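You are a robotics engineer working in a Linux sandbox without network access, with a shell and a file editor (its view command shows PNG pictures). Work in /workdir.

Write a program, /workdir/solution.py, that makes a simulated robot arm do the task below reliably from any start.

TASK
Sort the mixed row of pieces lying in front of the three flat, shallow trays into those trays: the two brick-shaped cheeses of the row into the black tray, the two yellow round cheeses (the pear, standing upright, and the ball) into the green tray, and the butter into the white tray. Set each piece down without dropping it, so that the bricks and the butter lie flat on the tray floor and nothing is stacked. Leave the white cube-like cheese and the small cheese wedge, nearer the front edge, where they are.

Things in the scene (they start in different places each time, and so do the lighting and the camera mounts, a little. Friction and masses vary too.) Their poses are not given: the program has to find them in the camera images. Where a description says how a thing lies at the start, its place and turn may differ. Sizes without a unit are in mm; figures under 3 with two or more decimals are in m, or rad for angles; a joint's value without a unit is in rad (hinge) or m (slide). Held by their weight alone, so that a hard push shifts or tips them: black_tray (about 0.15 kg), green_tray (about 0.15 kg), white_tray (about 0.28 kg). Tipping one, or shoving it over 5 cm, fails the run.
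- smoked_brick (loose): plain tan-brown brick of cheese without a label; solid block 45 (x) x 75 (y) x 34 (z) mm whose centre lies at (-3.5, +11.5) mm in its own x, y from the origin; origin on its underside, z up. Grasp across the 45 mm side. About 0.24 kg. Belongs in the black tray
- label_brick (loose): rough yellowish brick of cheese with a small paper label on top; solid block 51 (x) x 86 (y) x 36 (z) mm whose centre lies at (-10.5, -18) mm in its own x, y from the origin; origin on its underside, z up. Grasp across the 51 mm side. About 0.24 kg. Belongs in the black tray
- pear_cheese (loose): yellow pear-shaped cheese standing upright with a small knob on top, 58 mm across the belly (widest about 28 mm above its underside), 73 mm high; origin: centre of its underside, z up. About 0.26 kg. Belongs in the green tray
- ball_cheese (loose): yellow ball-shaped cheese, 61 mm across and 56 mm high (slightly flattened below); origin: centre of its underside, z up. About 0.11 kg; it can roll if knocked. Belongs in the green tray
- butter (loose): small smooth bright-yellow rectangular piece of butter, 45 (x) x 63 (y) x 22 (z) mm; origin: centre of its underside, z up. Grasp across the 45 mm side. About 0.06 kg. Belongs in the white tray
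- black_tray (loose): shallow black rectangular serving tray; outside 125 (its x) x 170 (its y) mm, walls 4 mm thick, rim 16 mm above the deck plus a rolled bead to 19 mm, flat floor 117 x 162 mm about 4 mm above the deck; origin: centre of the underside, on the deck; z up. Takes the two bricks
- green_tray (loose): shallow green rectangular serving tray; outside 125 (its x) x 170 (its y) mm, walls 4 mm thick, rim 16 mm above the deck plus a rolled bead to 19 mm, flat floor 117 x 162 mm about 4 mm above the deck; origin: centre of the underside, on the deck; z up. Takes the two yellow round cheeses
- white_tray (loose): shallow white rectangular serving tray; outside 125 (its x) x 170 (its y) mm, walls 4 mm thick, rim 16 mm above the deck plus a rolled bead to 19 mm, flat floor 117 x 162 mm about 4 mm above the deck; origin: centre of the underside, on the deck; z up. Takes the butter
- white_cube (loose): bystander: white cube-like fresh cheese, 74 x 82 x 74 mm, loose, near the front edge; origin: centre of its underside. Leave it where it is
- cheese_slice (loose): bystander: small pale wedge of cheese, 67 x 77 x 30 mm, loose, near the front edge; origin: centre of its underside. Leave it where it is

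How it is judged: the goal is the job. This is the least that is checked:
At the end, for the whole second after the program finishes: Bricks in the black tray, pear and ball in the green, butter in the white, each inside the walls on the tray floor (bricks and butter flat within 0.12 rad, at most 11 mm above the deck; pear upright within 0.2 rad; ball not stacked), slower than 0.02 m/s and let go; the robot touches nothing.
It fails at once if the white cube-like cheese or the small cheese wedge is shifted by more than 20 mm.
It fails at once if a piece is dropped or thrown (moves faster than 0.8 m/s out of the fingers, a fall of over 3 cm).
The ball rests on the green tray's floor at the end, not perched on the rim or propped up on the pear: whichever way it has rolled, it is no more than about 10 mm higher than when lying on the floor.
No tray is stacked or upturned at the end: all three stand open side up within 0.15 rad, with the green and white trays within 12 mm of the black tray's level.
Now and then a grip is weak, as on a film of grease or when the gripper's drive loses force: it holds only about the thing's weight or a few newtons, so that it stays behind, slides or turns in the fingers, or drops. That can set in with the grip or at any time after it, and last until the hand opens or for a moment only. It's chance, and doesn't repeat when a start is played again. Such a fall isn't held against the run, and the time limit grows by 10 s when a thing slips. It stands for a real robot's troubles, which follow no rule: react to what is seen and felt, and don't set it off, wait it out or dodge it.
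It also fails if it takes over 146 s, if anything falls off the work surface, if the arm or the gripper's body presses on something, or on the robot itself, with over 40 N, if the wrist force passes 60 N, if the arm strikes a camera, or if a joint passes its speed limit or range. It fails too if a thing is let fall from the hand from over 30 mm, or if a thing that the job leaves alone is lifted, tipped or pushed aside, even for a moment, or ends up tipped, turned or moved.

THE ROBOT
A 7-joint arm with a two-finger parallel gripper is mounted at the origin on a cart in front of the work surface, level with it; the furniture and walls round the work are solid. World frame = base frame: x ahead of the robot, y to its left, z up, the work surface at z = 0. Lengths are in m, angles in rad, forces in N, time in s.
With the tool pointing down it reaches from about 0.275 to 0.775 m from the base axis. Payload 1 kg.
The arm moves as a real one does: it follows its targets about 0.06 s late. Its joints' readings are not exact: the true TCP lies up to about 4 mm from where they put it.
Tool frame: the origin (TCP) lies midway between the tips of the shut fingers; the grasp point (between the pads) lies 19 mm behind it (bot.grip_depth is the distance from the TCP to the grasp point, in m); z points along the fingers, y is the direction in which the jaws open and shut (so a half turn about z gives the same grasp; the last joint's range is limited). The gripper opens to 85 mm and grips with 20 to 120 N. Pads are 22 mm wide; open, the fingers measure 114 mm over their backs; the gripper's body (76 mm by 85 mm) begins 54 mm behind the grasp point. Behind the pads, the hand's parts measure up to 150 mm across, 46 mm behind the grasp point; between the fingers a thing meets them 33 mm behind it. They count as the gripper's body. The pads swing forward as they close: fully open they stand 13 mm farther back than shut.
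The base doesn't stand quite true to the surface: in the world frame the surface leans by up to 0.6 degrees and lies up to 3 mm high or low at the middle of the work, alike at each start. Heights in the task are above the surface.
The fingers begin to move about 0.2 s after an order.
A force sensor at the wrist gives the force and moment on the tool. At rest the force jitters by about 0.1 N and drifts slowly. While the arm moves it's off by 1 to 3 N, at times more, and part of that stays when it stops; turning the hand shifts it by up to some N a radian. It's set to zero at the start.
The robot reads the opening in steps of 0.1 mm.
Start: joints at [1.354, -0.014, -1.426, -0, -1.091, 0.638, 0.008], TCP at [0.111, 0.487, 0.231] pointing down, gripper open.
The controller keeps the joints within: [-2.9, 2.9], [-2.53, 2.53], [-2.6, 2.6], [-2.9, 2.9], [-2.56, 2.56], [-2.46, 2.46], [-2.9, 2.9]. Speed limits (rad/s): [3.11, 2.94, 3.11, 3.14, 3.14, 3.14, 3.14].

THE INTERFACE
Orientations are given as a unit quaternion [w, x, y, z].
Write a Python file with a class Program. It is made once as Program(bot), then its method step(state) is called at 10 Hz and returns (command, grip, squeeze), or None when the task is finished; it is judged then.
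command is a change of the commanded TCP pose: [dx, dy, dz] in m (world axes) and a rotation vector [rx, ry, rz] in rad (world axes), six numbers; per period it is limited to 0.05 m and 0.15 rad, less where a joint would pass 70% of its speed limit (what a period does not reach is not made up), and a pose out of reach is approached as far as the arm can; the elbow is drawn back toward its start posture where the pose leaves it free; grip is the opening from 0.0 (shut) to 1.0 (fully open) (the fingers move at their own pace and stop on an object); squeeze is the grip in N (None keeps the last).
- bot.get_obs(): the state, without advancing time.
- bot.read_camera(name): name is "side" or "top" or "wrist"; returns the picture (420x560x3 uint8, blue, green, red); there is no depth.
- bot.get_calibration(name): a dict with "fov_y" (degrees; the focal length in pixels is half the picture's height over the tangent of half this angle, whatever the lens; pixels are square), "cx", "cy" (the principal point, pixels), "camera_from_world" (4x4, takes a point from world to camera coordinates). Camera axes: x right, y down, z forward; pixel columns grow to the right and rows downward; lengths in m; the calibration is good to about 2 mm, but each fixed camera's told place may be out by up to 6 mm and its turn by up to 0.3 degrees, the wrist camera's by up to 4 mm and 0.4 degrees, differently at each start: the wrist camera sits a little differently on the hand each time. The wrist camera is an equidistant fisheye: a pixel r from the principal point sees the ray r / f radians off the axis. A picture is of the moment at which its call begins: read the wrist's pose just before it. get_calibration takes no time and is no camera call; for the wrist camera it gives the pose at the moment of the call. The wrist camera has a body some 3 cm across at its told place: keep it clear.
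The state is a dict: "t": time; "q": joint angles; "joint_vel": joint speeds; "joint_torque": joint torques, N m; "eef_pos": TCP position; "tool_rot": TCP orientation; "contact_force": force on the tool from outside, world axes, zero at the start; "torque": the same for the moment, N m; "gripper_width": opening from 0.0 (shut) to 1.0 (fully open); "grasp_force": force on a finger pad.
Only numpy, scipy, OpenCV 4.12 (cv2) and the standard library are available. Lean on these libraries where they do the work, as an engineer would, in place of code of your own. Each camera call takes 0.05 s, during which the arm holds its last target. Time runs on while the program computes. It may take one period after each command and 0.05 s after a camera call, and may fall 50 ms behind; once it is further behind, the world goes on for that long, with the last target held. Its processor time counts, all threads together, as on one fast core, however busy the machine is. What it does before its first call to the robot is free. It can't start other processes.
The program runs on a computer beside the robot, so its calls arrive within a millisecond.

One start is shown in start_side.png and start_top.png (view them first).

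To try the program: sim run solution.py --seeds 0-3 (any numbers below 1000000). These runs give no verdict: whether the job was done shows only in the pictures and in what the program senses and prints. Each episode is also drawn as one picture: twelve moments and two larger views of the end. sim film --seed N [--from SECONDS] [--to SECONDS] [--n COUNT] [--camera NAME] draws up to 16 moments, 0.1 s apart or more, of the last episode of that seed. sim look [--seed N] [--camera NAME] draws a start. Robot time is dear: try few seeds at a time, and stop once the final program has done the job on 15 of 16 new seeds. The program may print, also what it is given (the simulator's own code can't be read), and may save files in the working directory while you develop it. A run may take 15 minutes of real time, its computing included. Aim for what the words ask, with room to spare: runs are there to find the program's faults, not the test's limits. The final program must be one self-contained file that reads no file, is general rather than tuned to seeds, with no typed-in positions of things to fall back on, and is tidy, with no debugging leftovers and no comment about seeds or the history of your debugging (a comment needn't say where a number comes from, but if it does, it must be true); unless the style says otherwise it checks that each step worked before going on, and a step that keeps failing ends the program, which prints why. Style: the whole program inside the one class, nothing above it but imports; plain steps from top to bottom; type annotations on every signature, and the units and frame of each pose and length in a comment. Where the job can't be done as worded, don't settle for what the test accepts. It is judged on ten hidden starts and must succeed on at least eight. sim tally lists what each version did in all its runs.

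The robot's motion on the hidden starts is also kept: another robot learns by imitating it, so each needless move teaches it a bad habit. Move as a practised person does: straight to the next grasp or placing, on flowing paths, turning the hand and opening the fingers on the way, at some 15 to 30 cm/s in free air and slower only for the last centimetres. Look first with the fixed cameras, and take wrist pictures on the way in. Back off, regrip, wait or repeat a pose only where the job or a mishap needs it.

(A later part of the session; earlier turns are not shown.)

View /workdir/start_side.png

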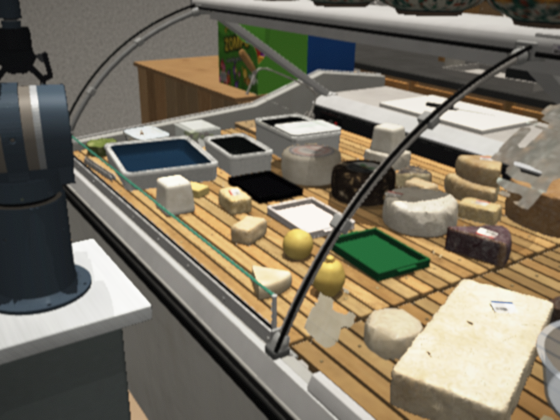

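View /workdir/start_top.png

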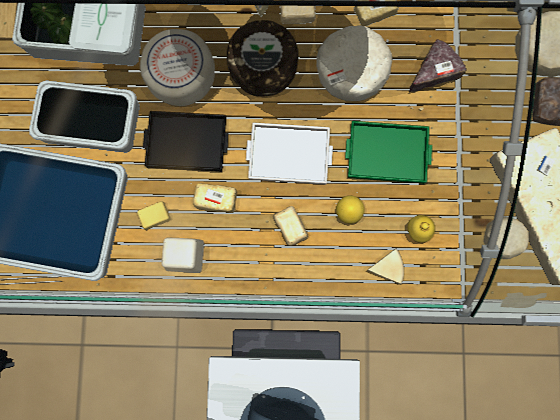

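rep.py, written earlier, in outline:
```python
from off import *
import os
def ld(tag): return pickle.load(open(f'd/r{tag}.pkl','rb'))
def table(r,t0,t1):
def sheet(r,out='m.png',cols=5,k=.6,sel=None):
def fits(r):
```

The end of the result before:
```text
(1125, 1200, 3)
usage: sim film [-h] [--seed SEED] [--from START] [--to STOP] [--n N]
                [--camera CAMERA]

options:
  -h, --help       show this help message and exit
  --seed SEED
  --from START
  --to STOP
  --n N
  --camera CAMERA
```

```bash
cd /workdir && sim run solution.py --seeds 104-107 | grep -v drawn; cat > ends.py <<'E'
import cv2,glob,sys,os,numpy as np
rows=[]
for s in sys.argv[1:]:
    f=max(glob.glob(f'pics/film_*_{s}.png'),key=os.path.getmtime); im=cv2.imread(f)
    a=im[675:].copy(); cv2.putText(a,s,(620,440),0,1,(0,0,255),2)
    rows.append(cv2.resize(a,None,fx=.83,fy=.83,interpolation=cv2.INTER_AREA))
cv2.imwrite('m.png',np.vstack([np.hstack(rows[i:i+2]) for i in range(0,len(rows),2)]))
E
python3 ends.py 100 101 102 103 104 105 106 107
```

View /workdir/m.png

```text
seed 104: stopped at 3.23 s: the force at the wrist passed 60 N (3.23 s, 0.47 s of it while the program computed)
  peaks (forces smoothed over 0.04 s; joint_speed as a share of its limit): {'wrist_N': 61.4, 'joint_speed': 0.19}
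seed 105: ran (35.73 s, 0.47 s of it while the program computed)
  peaks (forces smoothed over 0.04 s; joint_speed as a share of its limit): {'wrist_N': 24.29, 'joint_speed': 0.38}
  printed:
    All five pieces are in their trays after 34.4 s
seed 106: ran (39.98 s, 0.38 s of it while the program computed)
  peaks (forces smoothed over 0.04 s; joint_speed as a share of its limit): {'wrist_N': 27.52, 'joint_speed': 0.41}
  printed:
    30.5 s, smoked_brick: label_brick has moved
    34.1 s, butter: put down as the grip went weak
    All five pieces are in their trays after 38.7 s
seed 107: ran (33.42 s, 0.47 s of it while the program computed)
  peaks (forces smoothed over 0.04 s; joint_speed as a share of its limit): {'wrist_N': 22.83, 'joint_speed': 0.39}
  printed:
    All five pieces are in their trays after 32.1 s
4 run
```

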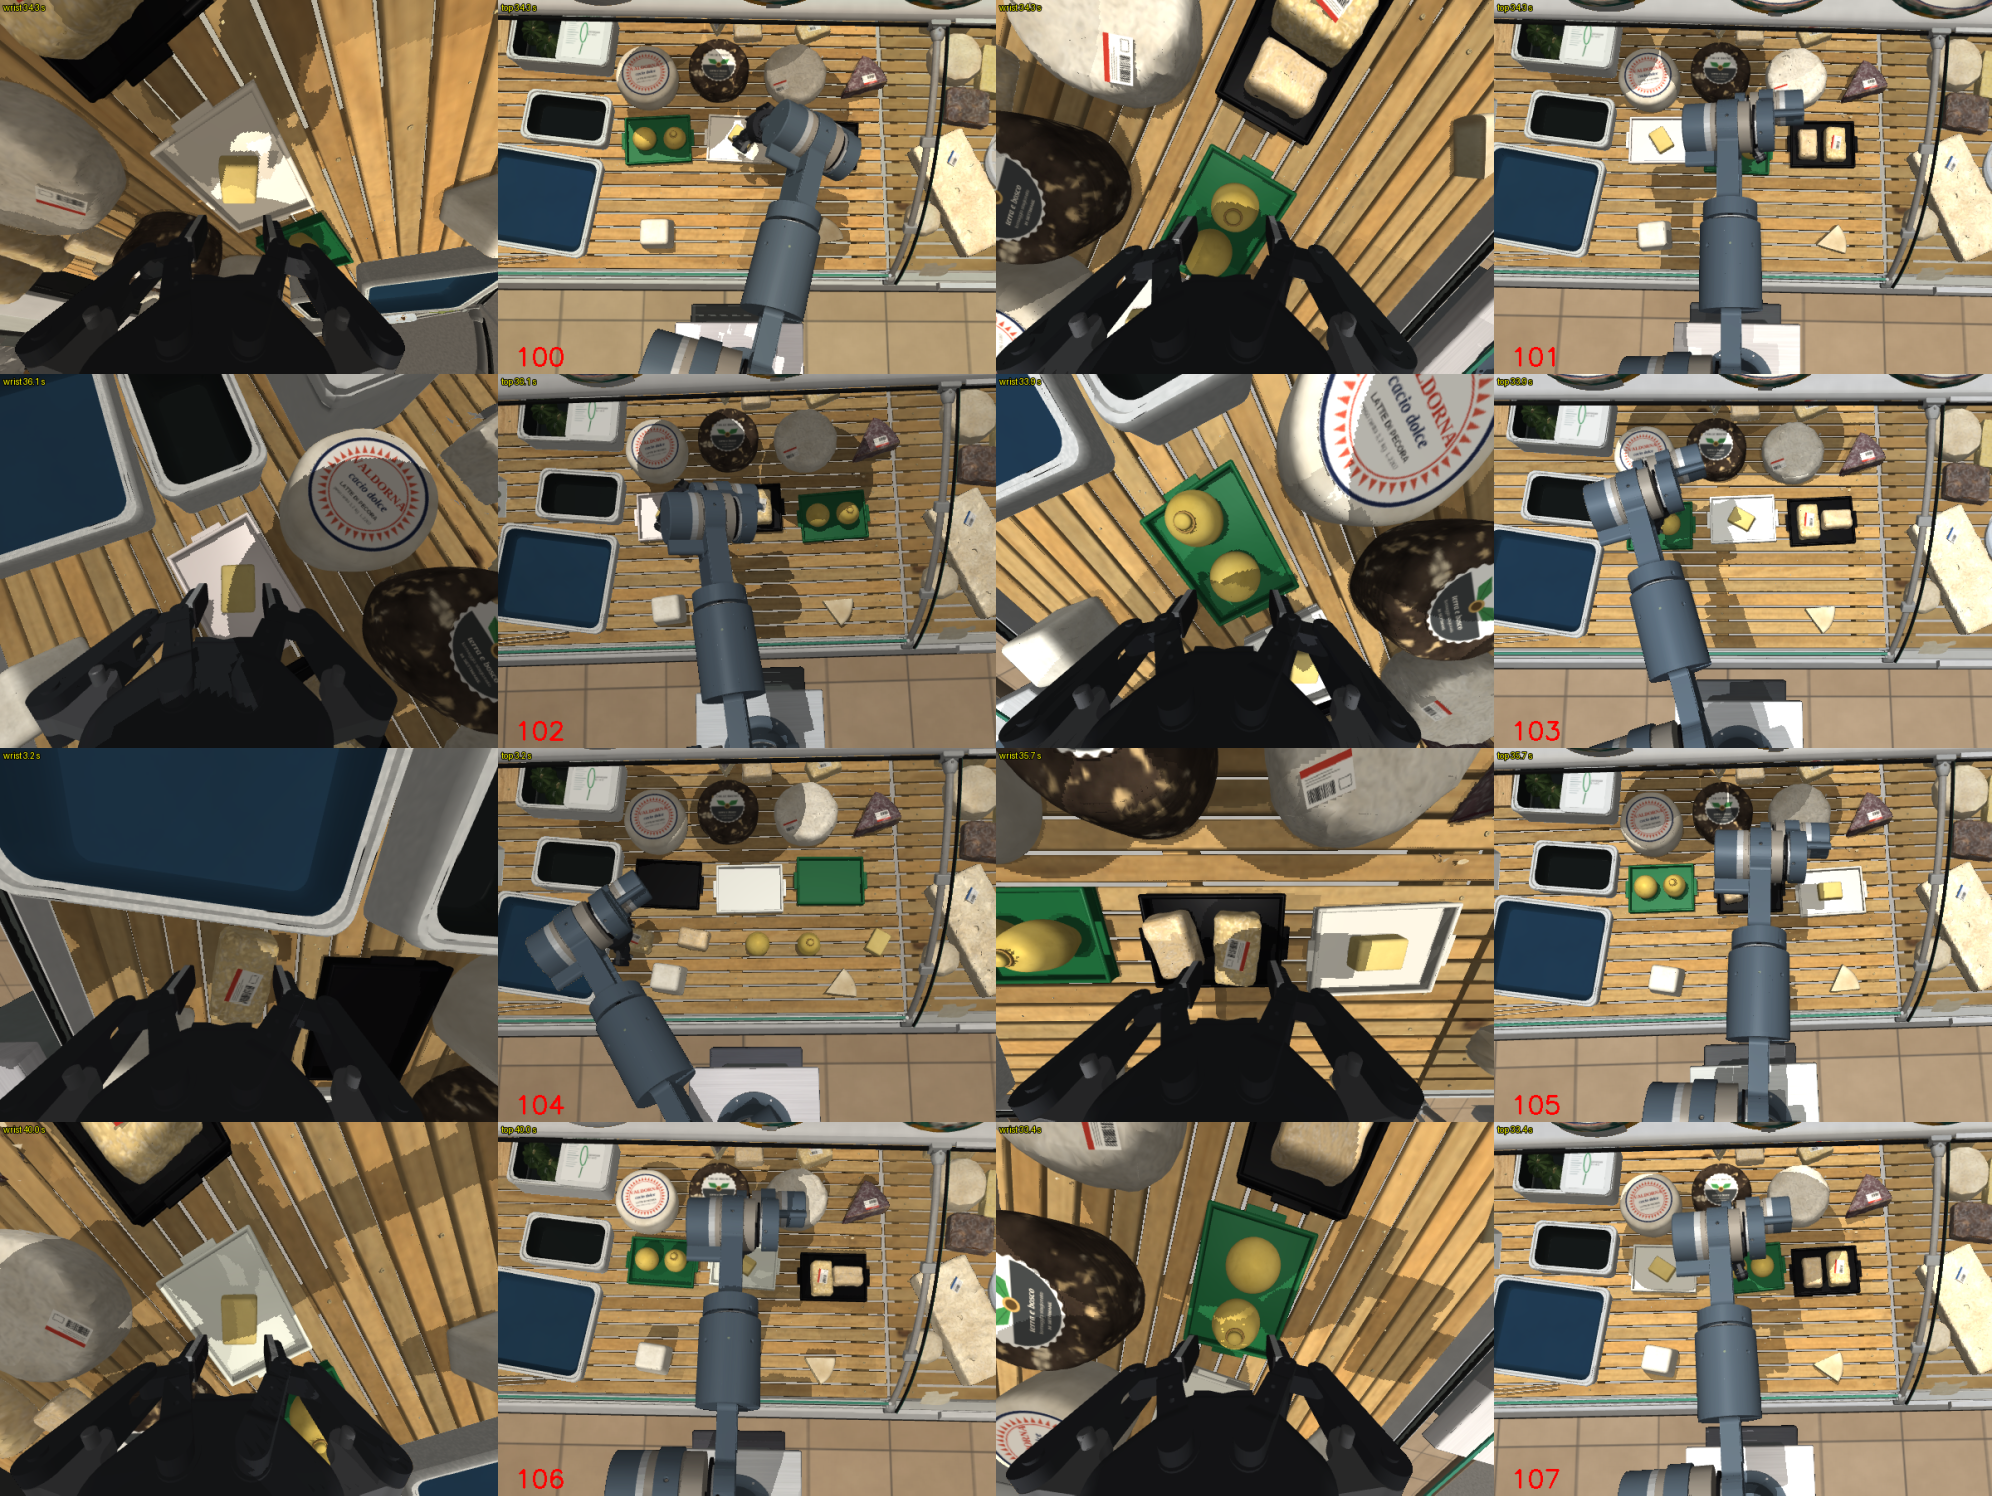

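```bash
cd /workdir && export OMP_NUM_THREADS=1 && sed 's/elif np.linalg.norm(st\[.contact_force.\])>35 or/elif 2.4<st["t"]<3.3 or/' wrap.txt | cat solution.py - > dev.py; sim run dev.py --seeds 104 | grep -v drawn | tee o.txt; T=$(grep -o 'tag [0-9]*' o.txt | cut -c5-); python3 -c "
from rep import *
r=ld('$T'); sheet(r,cols=2,k=1.6); fits(r); table(r,2,4); e=r['E'][0]; print(e[3][0])
for f in r['F']: print(f[0],f[1][:3,3].round(3),f[3][0][:3,3].round(3),np.degrees(np.arctan2(f[1][1,0],f[1][0,0])).round(),np.degrees(np.arctan2(f[3][0][1,0],f[3][0][0,0])).round(),f[3][1])
"; cat solution.py wrap.txt > dev.py;  sim run dev.py --seeds 106 | grep -v drawn
```

View /workdir/m.png

```text
seed 104: stopped at 3.27 s: the force at the wrist passed 60 N (3.27 s, 0.5 s of it while the program computed)
  peaks (forces smoothed over 0.04 s; joint_speed as a share of its limit): {'wrist_N': 61.6, 'joint_speed': 0.18}
  printed:
    tag 87671383
1 run
2.5 reach lab label_brick [-1.   8.1  0. ] 6.0 0.60
2.00 reach label_br [332.8 366.4 136.9] [365.6 349.7 117.8] F [ 1.1 -1.1 -0.8] M [-0.   -0.01  0.  ] w 71.0 gf 0.0 cpu 0.001
2.10 reach label_br [353.2 353.1 125. ] [385.5 338.9 108.9] F [-0.1 -0.6 -0.3] M [-0.01 -0.    0.01] w 71.0 gf 0.0 cpu 0.000
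2.20 reach label_br [372.6 340.9 114.3] [403.8 329.  100.8] F [-0.5 -1.8  0.1] M [-0.01 -0.    0.01] w 71.0 gf 0.0 cpu 0.000
2.30 reach label_br [391.8 330.7 105.9] [420.1 320.2  93.5] F [-0.2 -0.1  0.2] M [-0.01 -0.01 -0.  ] w 71.0 gf 0.0 cpu 0.000
2.40 reach label_br [409.3 321.4  98.4] [434.  312.7  87.2] F [-0.3 -0.3  0.6] M [-0.01 -0.01 -0.01] w 71.0 gf 0.0 cpu 0.002
2.50 reach label_br [424.6 313.3  91.6] [445.3 306.6  79.1] F [0.8 0.2 0. ] M [-0.01 -0.01 -0.  ] w 71.0 gf 0.0 cpu 0.006
2.65 reach label_br [437.9 307.6  84.8] [453.2 304.3  68.9] F [-0.1  0.3  0.5] M [0.02 0.04 0.  ] w 71.0 gf 0.0 cpu 0.031
2.75 reach label_br [448.6 305.   77. ] [457.5 305.6  57.9] F [ 0.1 -0.1  0.6] M [-0.01 -0.03  0.  ] w 71.0 gf 0.0 cpu 0.002
2.85 reach label_br [455.2 303.6  65.5] [458.4 307.1  47.2] F [ 0.5 -0.8  0.5] M [-0.02 -0.02 -0.01] w 71.0 gf 0.0 cpu 0.000
2.95 reach label_br [458.1 305.1  54.3] [458.4 307.1  36.7] F [-0.4  0.1 -0.2] M [-0.01 -0.    0.  ] w 71.0 gf 0.0 cpu 0.000
3.05 reach label_br [461.4 307.3  45.9] [458.4 307.1  26.8] F [-0.2 -0.2 -0.2] M [ 0.01 -0.02 -0.  ] w 71.0 gf 0.0 cpu 0.000
3.15 reach label_br [461.4 307.3  35.6] [458.4 307.1  18.8] F [-0.6  0.3  0.5] M [-0. -0. -0.] w 71.0 gf 0.0 cpu 0.002
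3.25 reach label_br [464.8 308.   29.9] [458.4 307.1  24. ] F [  2.1 -19.8  64.8] M [-3.36 -2.85 -0.77] w 71.1 gf 32.3 cpu 0.000
namespace(pick=array([ 0.458,  0.307,  0.012,  1.536, -0.   , -0.   ]), place=array([ 0.61 ,  0.256,  0.016, -0.052, -0.   ,  0.   ]), held=array([[-0.   , -1.   ,  0.   , -0.   ],
       [-1.   ,  0.   ,  0.   , -0.   ],
       [-0.   ,  0.   , -1.   ,  0.008],
       [ 0.   ,  0.   ,  0.   ,  1.   ]]), width=0.051000000000000004, opening=0.07100000000000001, hover=np.float64(0.06415310922217349), pick_room=np.float64(0.021669409200999717), clearance=np.float64(0.006484965793788433), grip_force=0.0, empty_force=np.float64(0.4807559861413604), cost=np.float64(2.367452936061672), disturbed=False)
green_tray [ 0.608 -0.2    0.002] [ 0.611 -0.2    0.002] 0.0 -1.0 0.9786082004029173
black_tray [0.606 0.22  0.004] [0.608 0.221 0.004] -6.0 -3.0 0.9438174307487626
white_tray [0.592 0.008 0.003] [0.595 0.007 0.003] 0.0 0.0 0.9688607688648941
smoked_brick [0.462 0.148 0.004] [0.462 0.148 0.004] 165.0 173.0 0.9459532683213929
label_brick [0.462 0.298 0.004] [0.459 0.299 0.004] 0.0 172.0 0.8458944413656111
pear [ 0.446 -0.14   0.002] [ 0.444 -0.139  0.002] 0.0 0.0 0.9946806200084601
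ball [ 0.448 -0.012  0.003] [ 0.447 -0.012  0.003] 0.0 0.0 0.9942134079373566
butter [ 0.448 -0.312  0.002] [ 0.45  -0.315  0.002] 60.0 57.0 0.9722697041409931
white_cube [0.362 0.212 0.004] [0.36  0.207 0.004] 0.0 -11.0 0.9008606376082475
label_brick [0.459 0.299 0.004] [0.458 0.307 0.004] 172.0 178.0 0.6003243747209623
seed 106: ran (43.74 s, 0.69 s of it while the program computed)
  peaks (forces smoothed over 0.04 s; joint_speed as a share of its limit): {'wrist_N': 26.66, 'joint_speed': 0.38}
  printed:
    tag 31113417
    20.1 s, ball: put down as the grip went weak
    35.9 s, smoked_brick: label_brick has moved
    All five pieces are in their trays after 42.3 s
1 run
```

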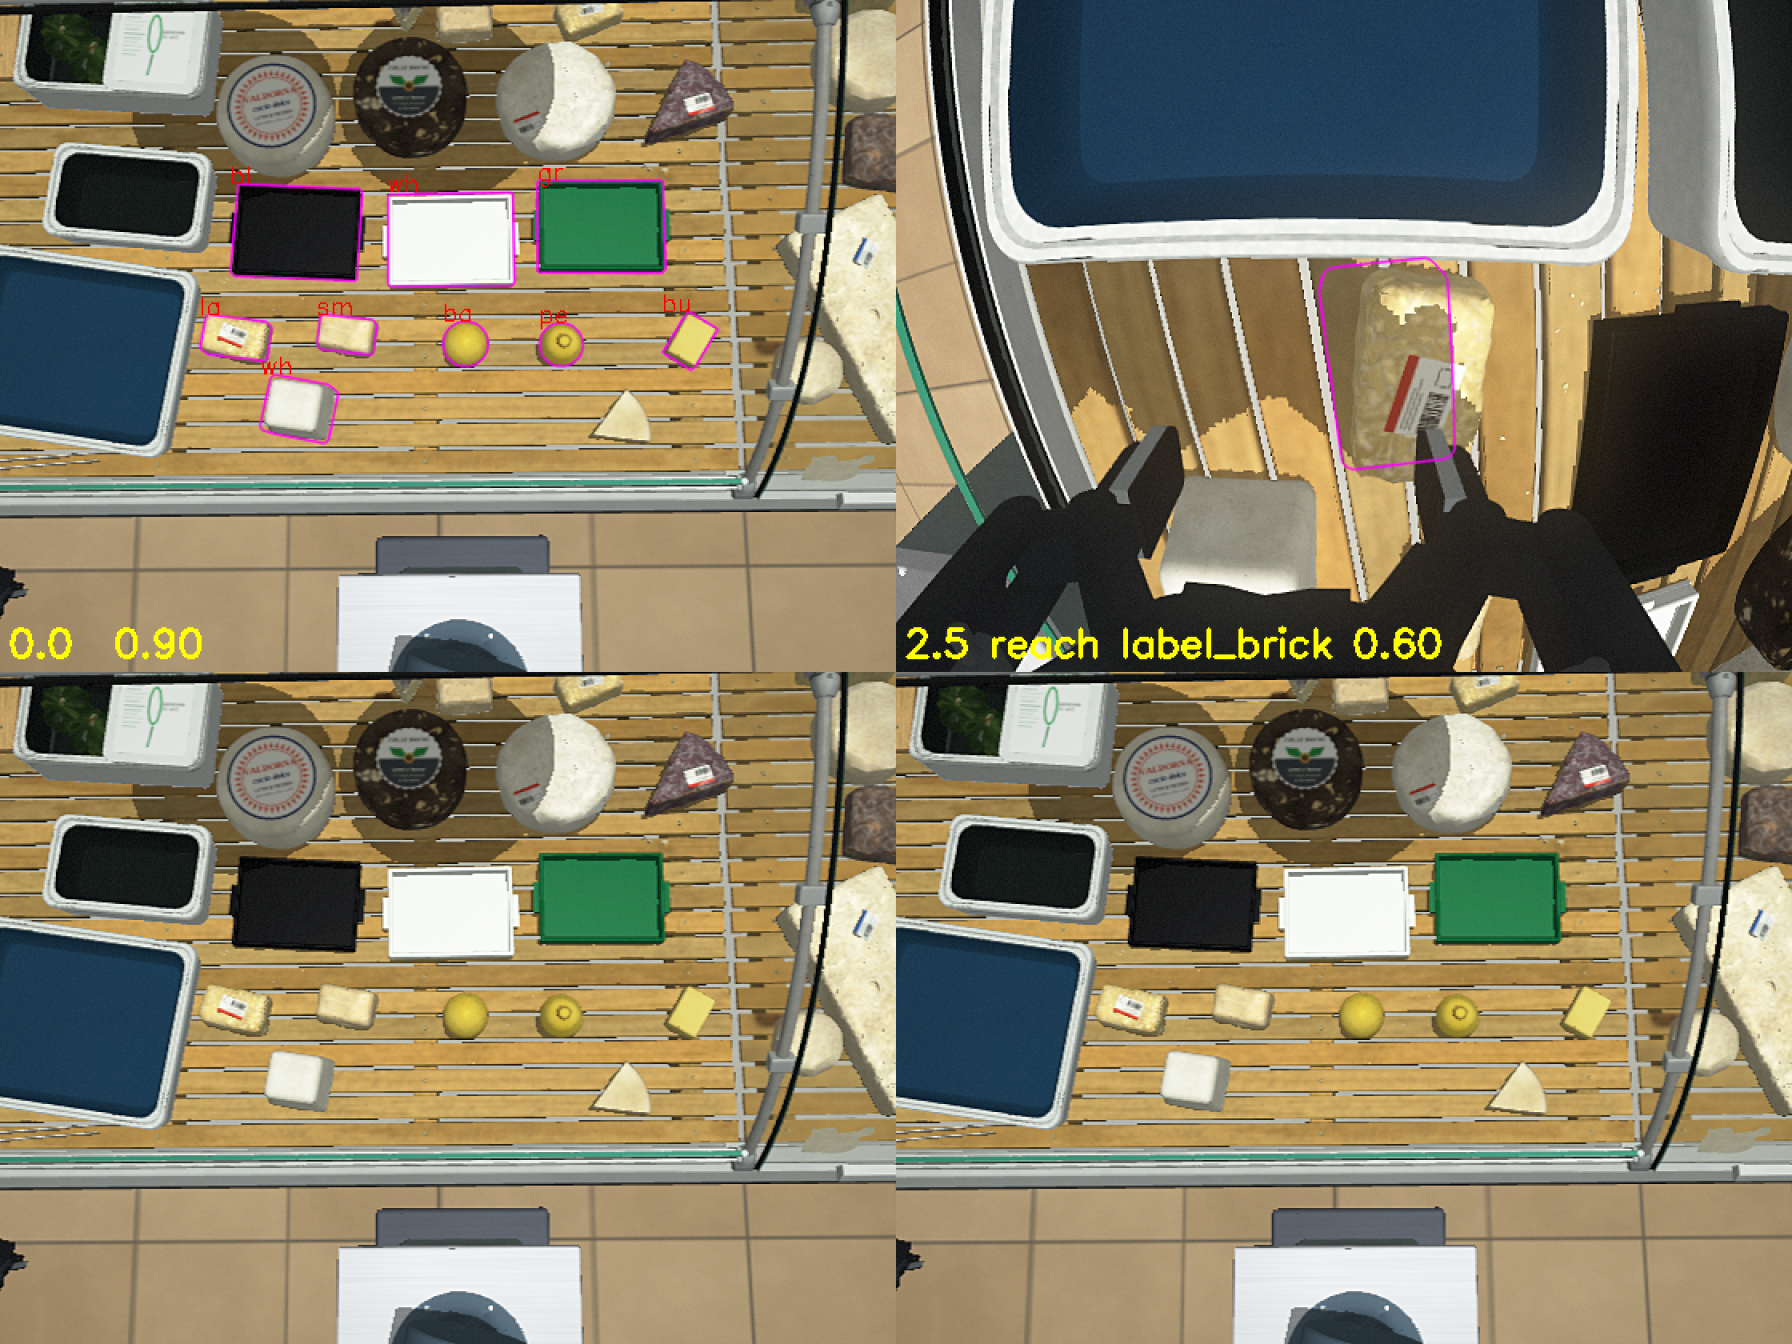

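```bash
cd /workdir && export OMP_NUM_THREADS=1 && cat refit.py; cat > t9.py <<'E'
from rep import *
r=ld('87671383'); p=Program(None); v=r['V'][1]; p.poses=dict(v.poses); n='label_brick'
x,y,z=p.middle(n); patch=p.rectify(v,(x-.093,x+.093,y-.093,y+.093),z,.093/72)
m=p.looks_like(n,patch)&patch.visible; c=patch.colour.astype(np.uint8)
cs,_=cv2.findContours(p.silhouette(patch,p.PARTS[n],p.poses[n]),0,1); cv2.drawContours(c,cs,-1,(255,0,255))
J=lambda a:cv2.applyColorMap(np.clip(a,0,255).astype(np.uint8),cv2.COLORMAP_JET)
A=np.hstack([c,np.dstack([m*255]*3).astype(np.uint8),J(patch.bluer*400+80),J(patch.greener*800+100)])
cv2.imwrite('m1.png',cv2.resize(A,None,fx=3,fy=3)); print(p.wood)
r=ld('31113417'); sheet(r,cols=3,k=1,sel=lambda v:32<v.t<37.5); fits(r)
E
python3 t9.py
```

View /workdir/m1.png

View /workdir/m.png

```text
from rep import *
A={}
for t in sys.argv[1:]:
    r=ld(t); p=Program(None); p.rectify([v for v in r['V'] if v.is_wrist][0],(.4,.5,0,.1),0,.002)
    for n,p0,i,(p1,sc),ph in r['F']:
        v=r['V'][i]
        if not v.is_wrist: continue
        p.poses=dict(v.poses)
        held=ph.split()[1]
        if ph.startswith('carry'): p.poses[held]=[f[1] for f in r['F'] if f[2]==i and f[0]==held][0]
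        q,s=p.fit(n,p0,v); d=v.hand[:3,:3].T@(q-p0)[:3,3]*1e3
        A.setdefault((ph[:5],n if n==held else 'tray' if 'tray' in n else 'mate'),[]).append([d[0],d[1],np.degrees(np.arctan2(*(q@np.linalg.inv(p0))[[1,0],0])),s])
np.set_printoptions(precision=2)
for k,a in sorted(A.items()):
    a=np.array(a); print(k,len(a),'mean',np.nanmean(a,0),'sd',np.nanstd(a,0),'max',abs(a[:,:3]).max(0),'min score %.2f'%np.nanmin(a[:,3]),'nan',np.isnan(a[:,3]).sum())
{True: array([-0.194, -0.475], dtype=float32)}
2.5 reach lab label_brick [4.4 5.3 0. ] -2.0 0.66
6.7 carry lab black_tray [-0.4 -1.4  0. ] -1.0 0.96
6.7 carry lab label_brick [-0.2  1.1  0. ] -4.0 0.78
8.9 set_down  label_brick [-2.4 -0.3  0. ] 0.0 0.97
9.8 reach pea pear [-1.  -1.6  0. ] 0.0 0.99
13.7 carry pea green_tray [1.1 3.9 0. ] -0.0 0.99
13.7 carry pea pear [-0.1  2.   0. ] 0.0 0.99
15.7 set_down  pear [-0.5  1.2  0. ] -0.0 0.99
16.5 reach bal ball [ 0.7 -1.6  0. ] 0.0 0.96
20.4 recover b ball [5.1 4.8 0. ] 0.0 0.99
21.3 recover b smoked_brick [1.  1.4 0. ] 0.0 0.97
21.3 recover b label_brick [0. 0. 0.] 0.0 nan
21.3 recover b pear [ 5.1 -0.9  0. ] -0.0 0.98
21.3 recover b butter [0. 0. 0.] -0.0 nan
21.3 recover b ball [ 1.2 -0.9  0. ] 0.0 1.00
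21.3 recover b ball [-0.1 -0.1  0. ] 0.0 1.00
21.6 recover b smoked_brick [-0.1 -0.1  0. ] 0.0 0.97
21.6 recover b label_brick [0. 0. 0.] 0.0 nan
21.6 recover b pear [0.1 0.1 0. ] -0.0 0.98
21.6 recover b butter [0. 0. 0.] -0.0 nan
21.6 recover b ball [ 1.2 -0.9  0. ] 0.0 1.00
21.6 recover b ball [-0. -0.  0.] 0.0 1.00
21.6 recover b green_tray [ 3.8 -0.3  0. ] -0.0 0.98
21.6 recover b black_tray [0. 0. 0.] 0.0 nan
21.6 recover b white_tray [ 1.9 -4.4  0. ] 0.0 nan
21.7 reach bal ball [-0.  0.  0.] 0.0 1.00
27.1 carry bal green_tray [-3.1 -1.2  0. ] -0.0 0.98
27.1 carry bal ball [-0.2  0.5  0. ] 0.0 0.93
29.2 set_down  ball [-0.2  0.2  0. ] -0.0 0.98
29.2 set_down  pear [-6.4 -2.6  0. ] -0.0 0.93
30.6 reach smo smoked_brick [ 1.1 -3.2  0. ] 4.0 0.98
33.5 carry smo black_tray [ 1.5 -1.3  0. ] 0.0 0.90
33.5 carry smo smoked_brick [0.2 0.4 0. ] -4.0 0.81
35.7 set_down  smoked_brick [-0.8  1.3  0. ] 0.0 0.84
35.7 set_down  label_brick [8.7 6.9 0. ] 0.0 0.50
36.9 recover s label_brick [2.5 0.3 0. ] -2.0 0.82
36.9 recover s pear [0. 0. 0.] -0.0 nan
36.9 recover s ball [0. 0. 0.] -0.0 nan
36.9 recover s butter [-1.3 -2.6  0. ] 1.0 0.81
36.9 recover s smoked_brick [-0.9  1.6  0. ] -1.0 0.80
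36.9 recover s smoked_brick [-0.   0.1  0. ] 0.0 0.79
36.9 recover s green_tray [0. 0. 0.] -0.0 nan
36.9 recover s black_tray [-1.  -0.3  0. ] 1.0 0.92
36.9 recover s white_tray [2.2 1.5 0. ] 0.0 0.98
37.6 reach but butter [ 2.4 -0.5  0. ] -0.0 0.92
39.9 carry but white_tray [ 0.1 -0.   0. ] 0.0 0.97
39.9 carry but butter [-2.3 -1.1  0. ] -3.0 0.96
41.8 set_down  butter [0.4 1.1 0. ] -0.0 0.99
```

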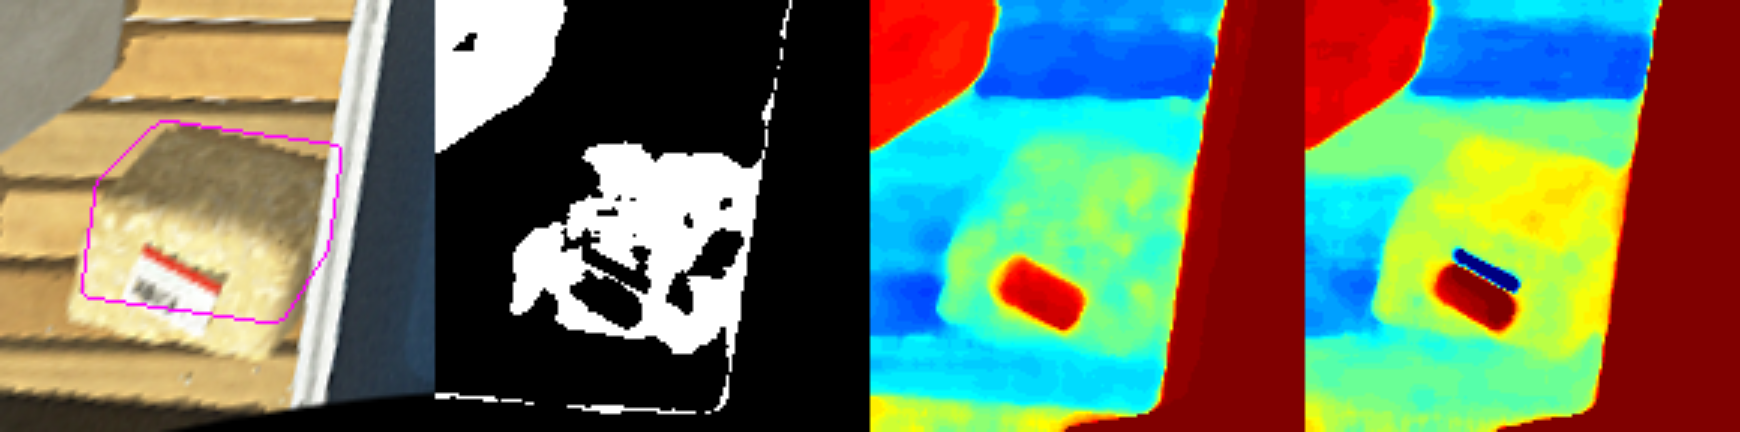

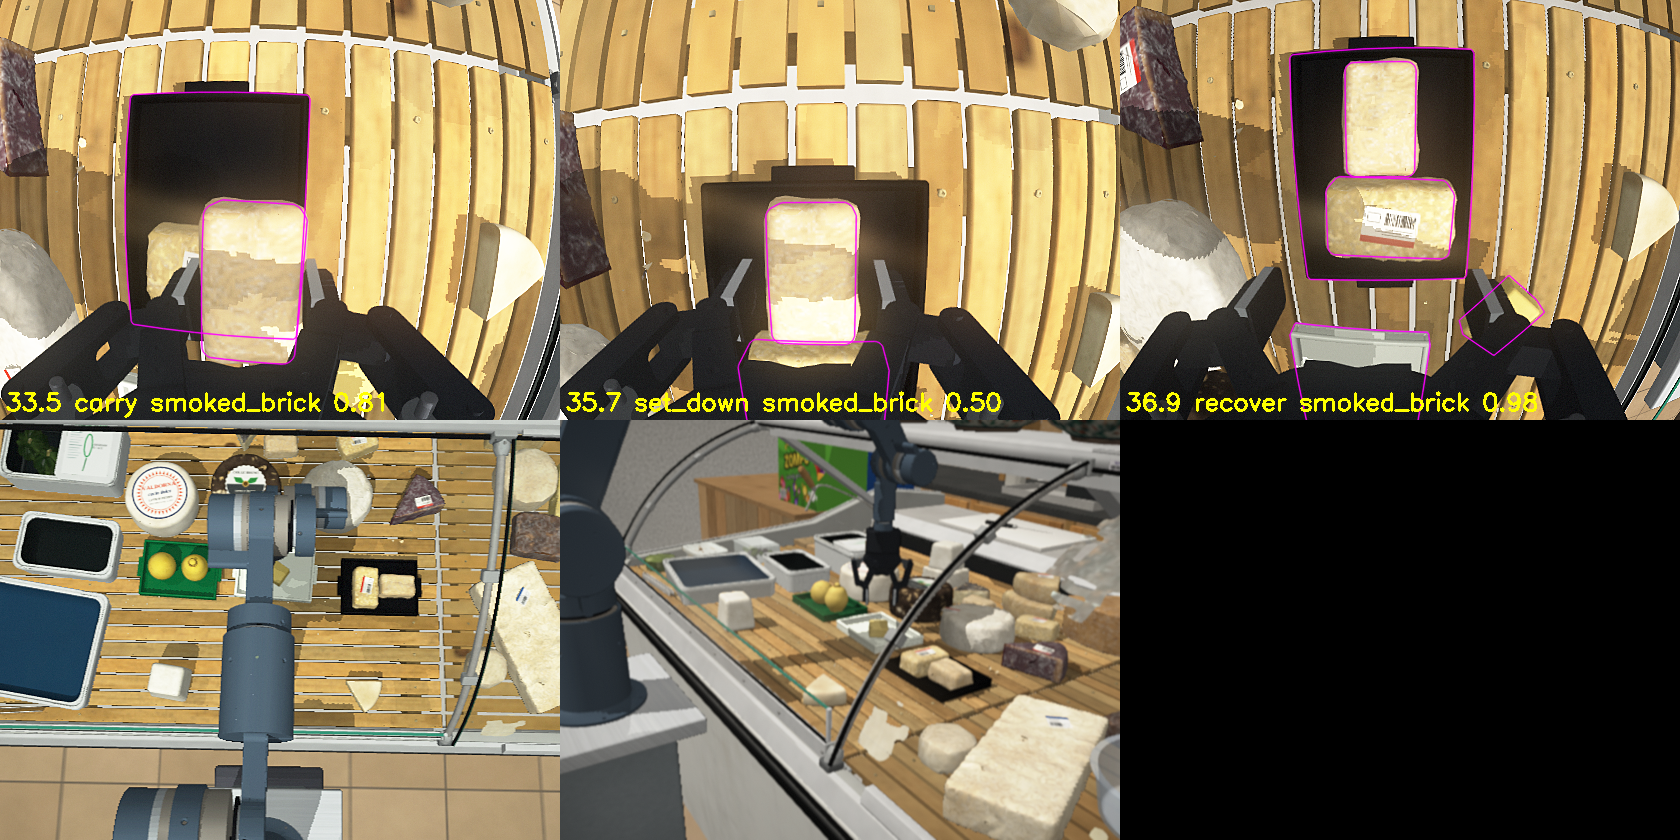

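```bash
cd /workdir && export OMP_NUM_THREADS=1 && nproc && cat > bench.py <<'E'
from rep import *
import glob
from multiprocessing import Pool
def cases():
    C=[]
    for f in sorted(glob.glob('d/r*.pkl')):
        try: r=pickle.load(open(f,'rb'))
        except Exception: continue
        if 'E' not in r: continue
        first=None; seen=set()
        for n,p0,i,(p1,sc),ph in r['F']:
            v=r['V'][i]
            if v.is_wrist and first is None: first=v
            if ph.startswith('reach') and n not in seen and n in Program.BLOCKS and hasattr(v,'poses'):
                seen.add(n); C.append((f[3:11],n,p0,p1,sc,v,first))
    return C
def mk(c):
    p=Program(None); p.rectify(c[6],(.4,.5,0,.1),0,.002); p.poses=dict(c[5].poses); return p
def one(k):
    c=C[k]; p=mk(c); g=np.random.default_rng(k); out=[]; T=TR[k]
    for j in range(16):
        a=j*np.pi/8; d=(.010,.016)[j%2]
        q0=p.make_pose([d*np.cos(a),d*np.sin(a),0])@p.turned(c[1],T,np.radians(g.uniform(-10,10)))
        t=time.process_time(); q,s=p.fit(c[1],q0,c[5]); t=time.process_time()-t
        e=np.linalg.inv(T)@q; out.append([abs(e[0,3])*1e3,abs(e[1,3])*1e3,abs(np.degrees(np.arctan2(e[1,0],e[0,0]))),s,t,d])
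    return out
C=cases()
if __name__=='__main__':
  if not os.path.exists('d/truth.pk'):
    TR={}; ims=[]
    for k,c in enumerate(C):
        p=mk(c); R=[p.fit(c[1],p.make_pose([x,y,0])@p.turned(c[1],c[3],a),c[5]) for x in(-.01,0,.01) for y in(-.01,0,.01) for a in(-.12,0,.12)]
        q,s=max(R,key=lambda r:r[1]); TR[c[0],c[1]]=q
        e=np.linalg.inv(q)@c[2]; e2=np.linalg.inv(q)@c[3]; print(c[0],c[1],'%.2f→%.2f'%(c[4],s),'prior',(e[:2,3]*1e3).round(1),'%.0f'%np.degrees(np.arctan2(e[1,0],e[0,0])),'used',(e2[:2,3]*1e3).round(1),'%.0f'%np.degrees(np.arctan2(e2[1,0],e2[0,0])))
        if c[1]=='label_brick': p.poses={c[1]:q}; ims.append(draw(p,c[5])[100:380,130:470])
    pickle.dump(TR,open('d/truth.pk','wb'))
    while len(ims)%6: ims.append(0*ims[0])
    cv2.imwrite('m.png',np.vstack([np.hstack(ims[i:i+6]) for i in range(0,len(ims),6)]))
  D=pickle.load(open('d/truth.pk','rb')); C=[c for c in C if (c[0],c[1]) in D]; TR=[D[c[0],c[1]] for c in C]
  with Pool(4) as P: O=P.map(one,range(len(C)))
  for n in Program.BLOCKS:
    a=np.vstack([o for o,c in zip(O,C) if c[1]==n]); bad=(a[:,0]>4)|(a[:,1]>6)|(a[:,2]>8)
    print(n,len(a),'bad %d (10mm: %d)'%(bad.sum(),(bad&(a[:,5]<.012)).sum()),'p95',np.percentile(a[:,:3],95,axis=0).round(1),'bad scores',np.sort(a[bad,3]).round(2)[-8:],'good scores',np.percentile(a[~bad,3],[0,5,50]).round(2),'cpu %.3f %.3f'%(a[:,4].mean(),a[:,4].max()))
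  print([(c[0],c[1][:2],int(((np.array(o)[:,0]>4)|(np.array(o)[:,1]>6)|(np.array(o)[:,2]>8)).sum())) for o,c in zip(O,C) if ((np.array(o)[:,0]>4)|(np.array(o)[:,1]>6)|(np.array(o)[:,2]>8)).any()])
E
python3 bench.py
```

View /workdir/m.png

```text
1
04528017 smoked_brick 0.98→0.98 prior [-0.4 -1.1] 1 used [-0.1  0.2] 1
04528017 butter 0.71→0.93 prior [-0.4  1. ] 2 used [ 0. -0.] 1
04528017 label_brick 0.92→0.94 prior [ 0.2 -0.8] -1 used [-0.1 -0.4] -1
05910980 label_brick 0.76→0.78 prior [-1.8  0.4] 0 used [-0.2  0.1] 1
05910980 smoked_brick 0.99→0.99 prior [-0.5  4. ] 1 used [ 0.3 -0.9] -1
05910980 butter 0.86→0.86 prior [-0.4  0.7] -0 used [-0.   0.2] -0
26113211 smoked_brick 0.87→0.88 prior [-5.2 -1.9] 4 used [0.  0.1] 0
26113211 butter 0.96→0.97 prior [-0.8 -2.2] -0 used [0.2 0.1] -1
26113211 label_brick 0.86→0.88 prior [ 1.1 -1.2] 3 used [-0.2  0.2] -1
30501938 label_brick 0.96→0.96 prior [-4.8 -2.9] 4 used [-0.2  0.5] -0
30501938 smoked_brick 0.97→0.96 prior [-2.4 -1.3] -5 used [-1.3  0.8] -6
30501938 butter 0.98→0.98 prior [-4.7  1.4] 3 used [ 0.1 -0.9] 0
31113417 label_brick 0.66→0.68 prior [2.2 6.7] 1 used [0.2 0.1] -1
31113417 smoked_brick 0.98→0.99 prior [ 0.4 -3.4] -3 used [-0.1 -0.1] 1
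31113417 butter 0.92→0.93 prior [2.4 1.1] -1 used [ 0.2 -0. ] -1
33333312 smoked_brick 0.95→0.97 prior [ 0.8 -1.2] 1 used [ 0.5 -0. ] 4
33333312 butter 0.98→0.98 prior [-0.1 -0.3] 2 used [-0.2 -0.2] 0
33333312 label_brick 0.97→0.97 prior [2.2 1.3] 4 used [ 0.1 -0.4] 0
40861385 smoked_brick 0.91→0.96 prior [-12.8   0.9] 9 used [ 0.1 -0. ] -0
40861385 label_brick 0.85→0.86 prior [ 1.8 -0.1] 1 used [-0. -0.] 1
40861385 butter 0.89→0.89 prior [3.4 5. ] -4 used [-0.1  0.2] -2
43181608 label_brick 0.80→0.81 prior [-1.5 -1.1] -0 used [0.  0.1] -0
43181608 smoked_brick 0.98→0.99 prior [-3.7  2.2] -5 used [ 0.2 -0.4] -1
43181608 butter 0.98→0.98 prior [-1.2 -1.8] -2 used [-0.2 -0.1] -1
44609993 label_brick 0.97→0.97 prior [0.5 0.5] -1 used [-0.   0.1] -1
44609993 smoked_brick 0.98→0.99 prior [-2.3  1.6] -2 used [-0.3 -0. ] -1
44609993 butter 0.98→0.99 prior [ 1.5 -3.4] -5 used [-0.3  0.2] 1
47285382 smoked_brick 0.93→0.94 prior [-0.  -0.1] -1 used [0. 0.] -1
47285382 butter 0.98→0.99 prior [-1.3  0.6] -5 used [-0.3 -0.1] -2
47285382 label_brick 0.97→0.97 prior [-3.6  1.5] -2 used [ 0.  -0.1] 1
47479450 butter 0.98→0.99 prior [ 0.6 -1. ] 1 used [0.1 0.1] -0
47479450 smoked_brick 0.87→0.88 prior [2.  1.5] -0 used [ 0.  -0.2] -1
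47479450 label_brick 0.96→0.98 prior [-0.8  0.4] -1 used [-0.3  0.1] -1
65820169 smoked_brick 0.92→0.95 prior [ 1.5 -0.8] 3 used [ 0.1 -0.1] -0
65820169 label_brick 0.93→0.93 prior [2.6 0.8] 1 used [0.2 0.4] -1
65820169 butter 0.98→0.98 prior [-0.8 -0. ] -3 used [-0.   0.3] 1
73765098 butter 0.96→0.97 prior [-0.5  0.7] -3 used [-1.1  0.3] -3
73765098 smoked_brick 0.90→0.96 prior [-1.9  2.7] -1 used [ 0.2 -0. ] 0
73765098 label_brick 0.97→0.97 prior [0.5 0.3] -1 used [-0.  -0.5] -1
87671383 label_brick 0.60→0.66 prior [8.7 7.7] 1 used [11.  -0.1] 7
88686308 label_brick 0.70→0.68 prior [-4.3  6. ] 3 used [-0.3  3.1] 0
88686308 smoked_brick 0.98→0.98 prior [0.  0.1] 0 used [ 0.1 -0.2] -2
88686308 butter 0.98→0.99 prior [ 0.5 -3.5] -1 used [-0.1  1.3] 1
98074245 butter 0.98→0.99 prior [-4.  -3.3] -2 used [ 0.  -0.2] -1
98074245 smoked_brick 0.94→0.94 prior [-0.9  3.2] 0 used [0.3 0. ] 1
98074245 label_brick 0.88→0.86 prior [ 1.1 -1.6] -3 used [ 0.7 -1.8] -3
smoked_brick 240 bad 4 (10mm: 0) p95 [0.5 0.6 2.9] bad scores [0.76 0.78 0.87 0.87] good scores [0.78 0.86 0.95] cpu 0.026 0.038
label_brick 256 bad 9 (10mm: 3) p95 [0.9 1.  2.8] bad scores [0.59 0.6  0.61 0.62 0.63 0.87 0.88 0.89] good scores [0.5  0.66 0.88] cpu 0.025 0.037
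butter 240 bad 0 (10mm: 0) p95 [0.3 0.5 2.6] bad scores [] good scores [0.75 0.85 0.97] cpu 0.024 0.037
[('04528017', 'la', 3), ('26113211', 'sm', 1), ('40861385', 'sm', 1), ('87671383', 'la', 5), ('88686308', 'la', 1), ('98074245', 'sm', 2)]
```

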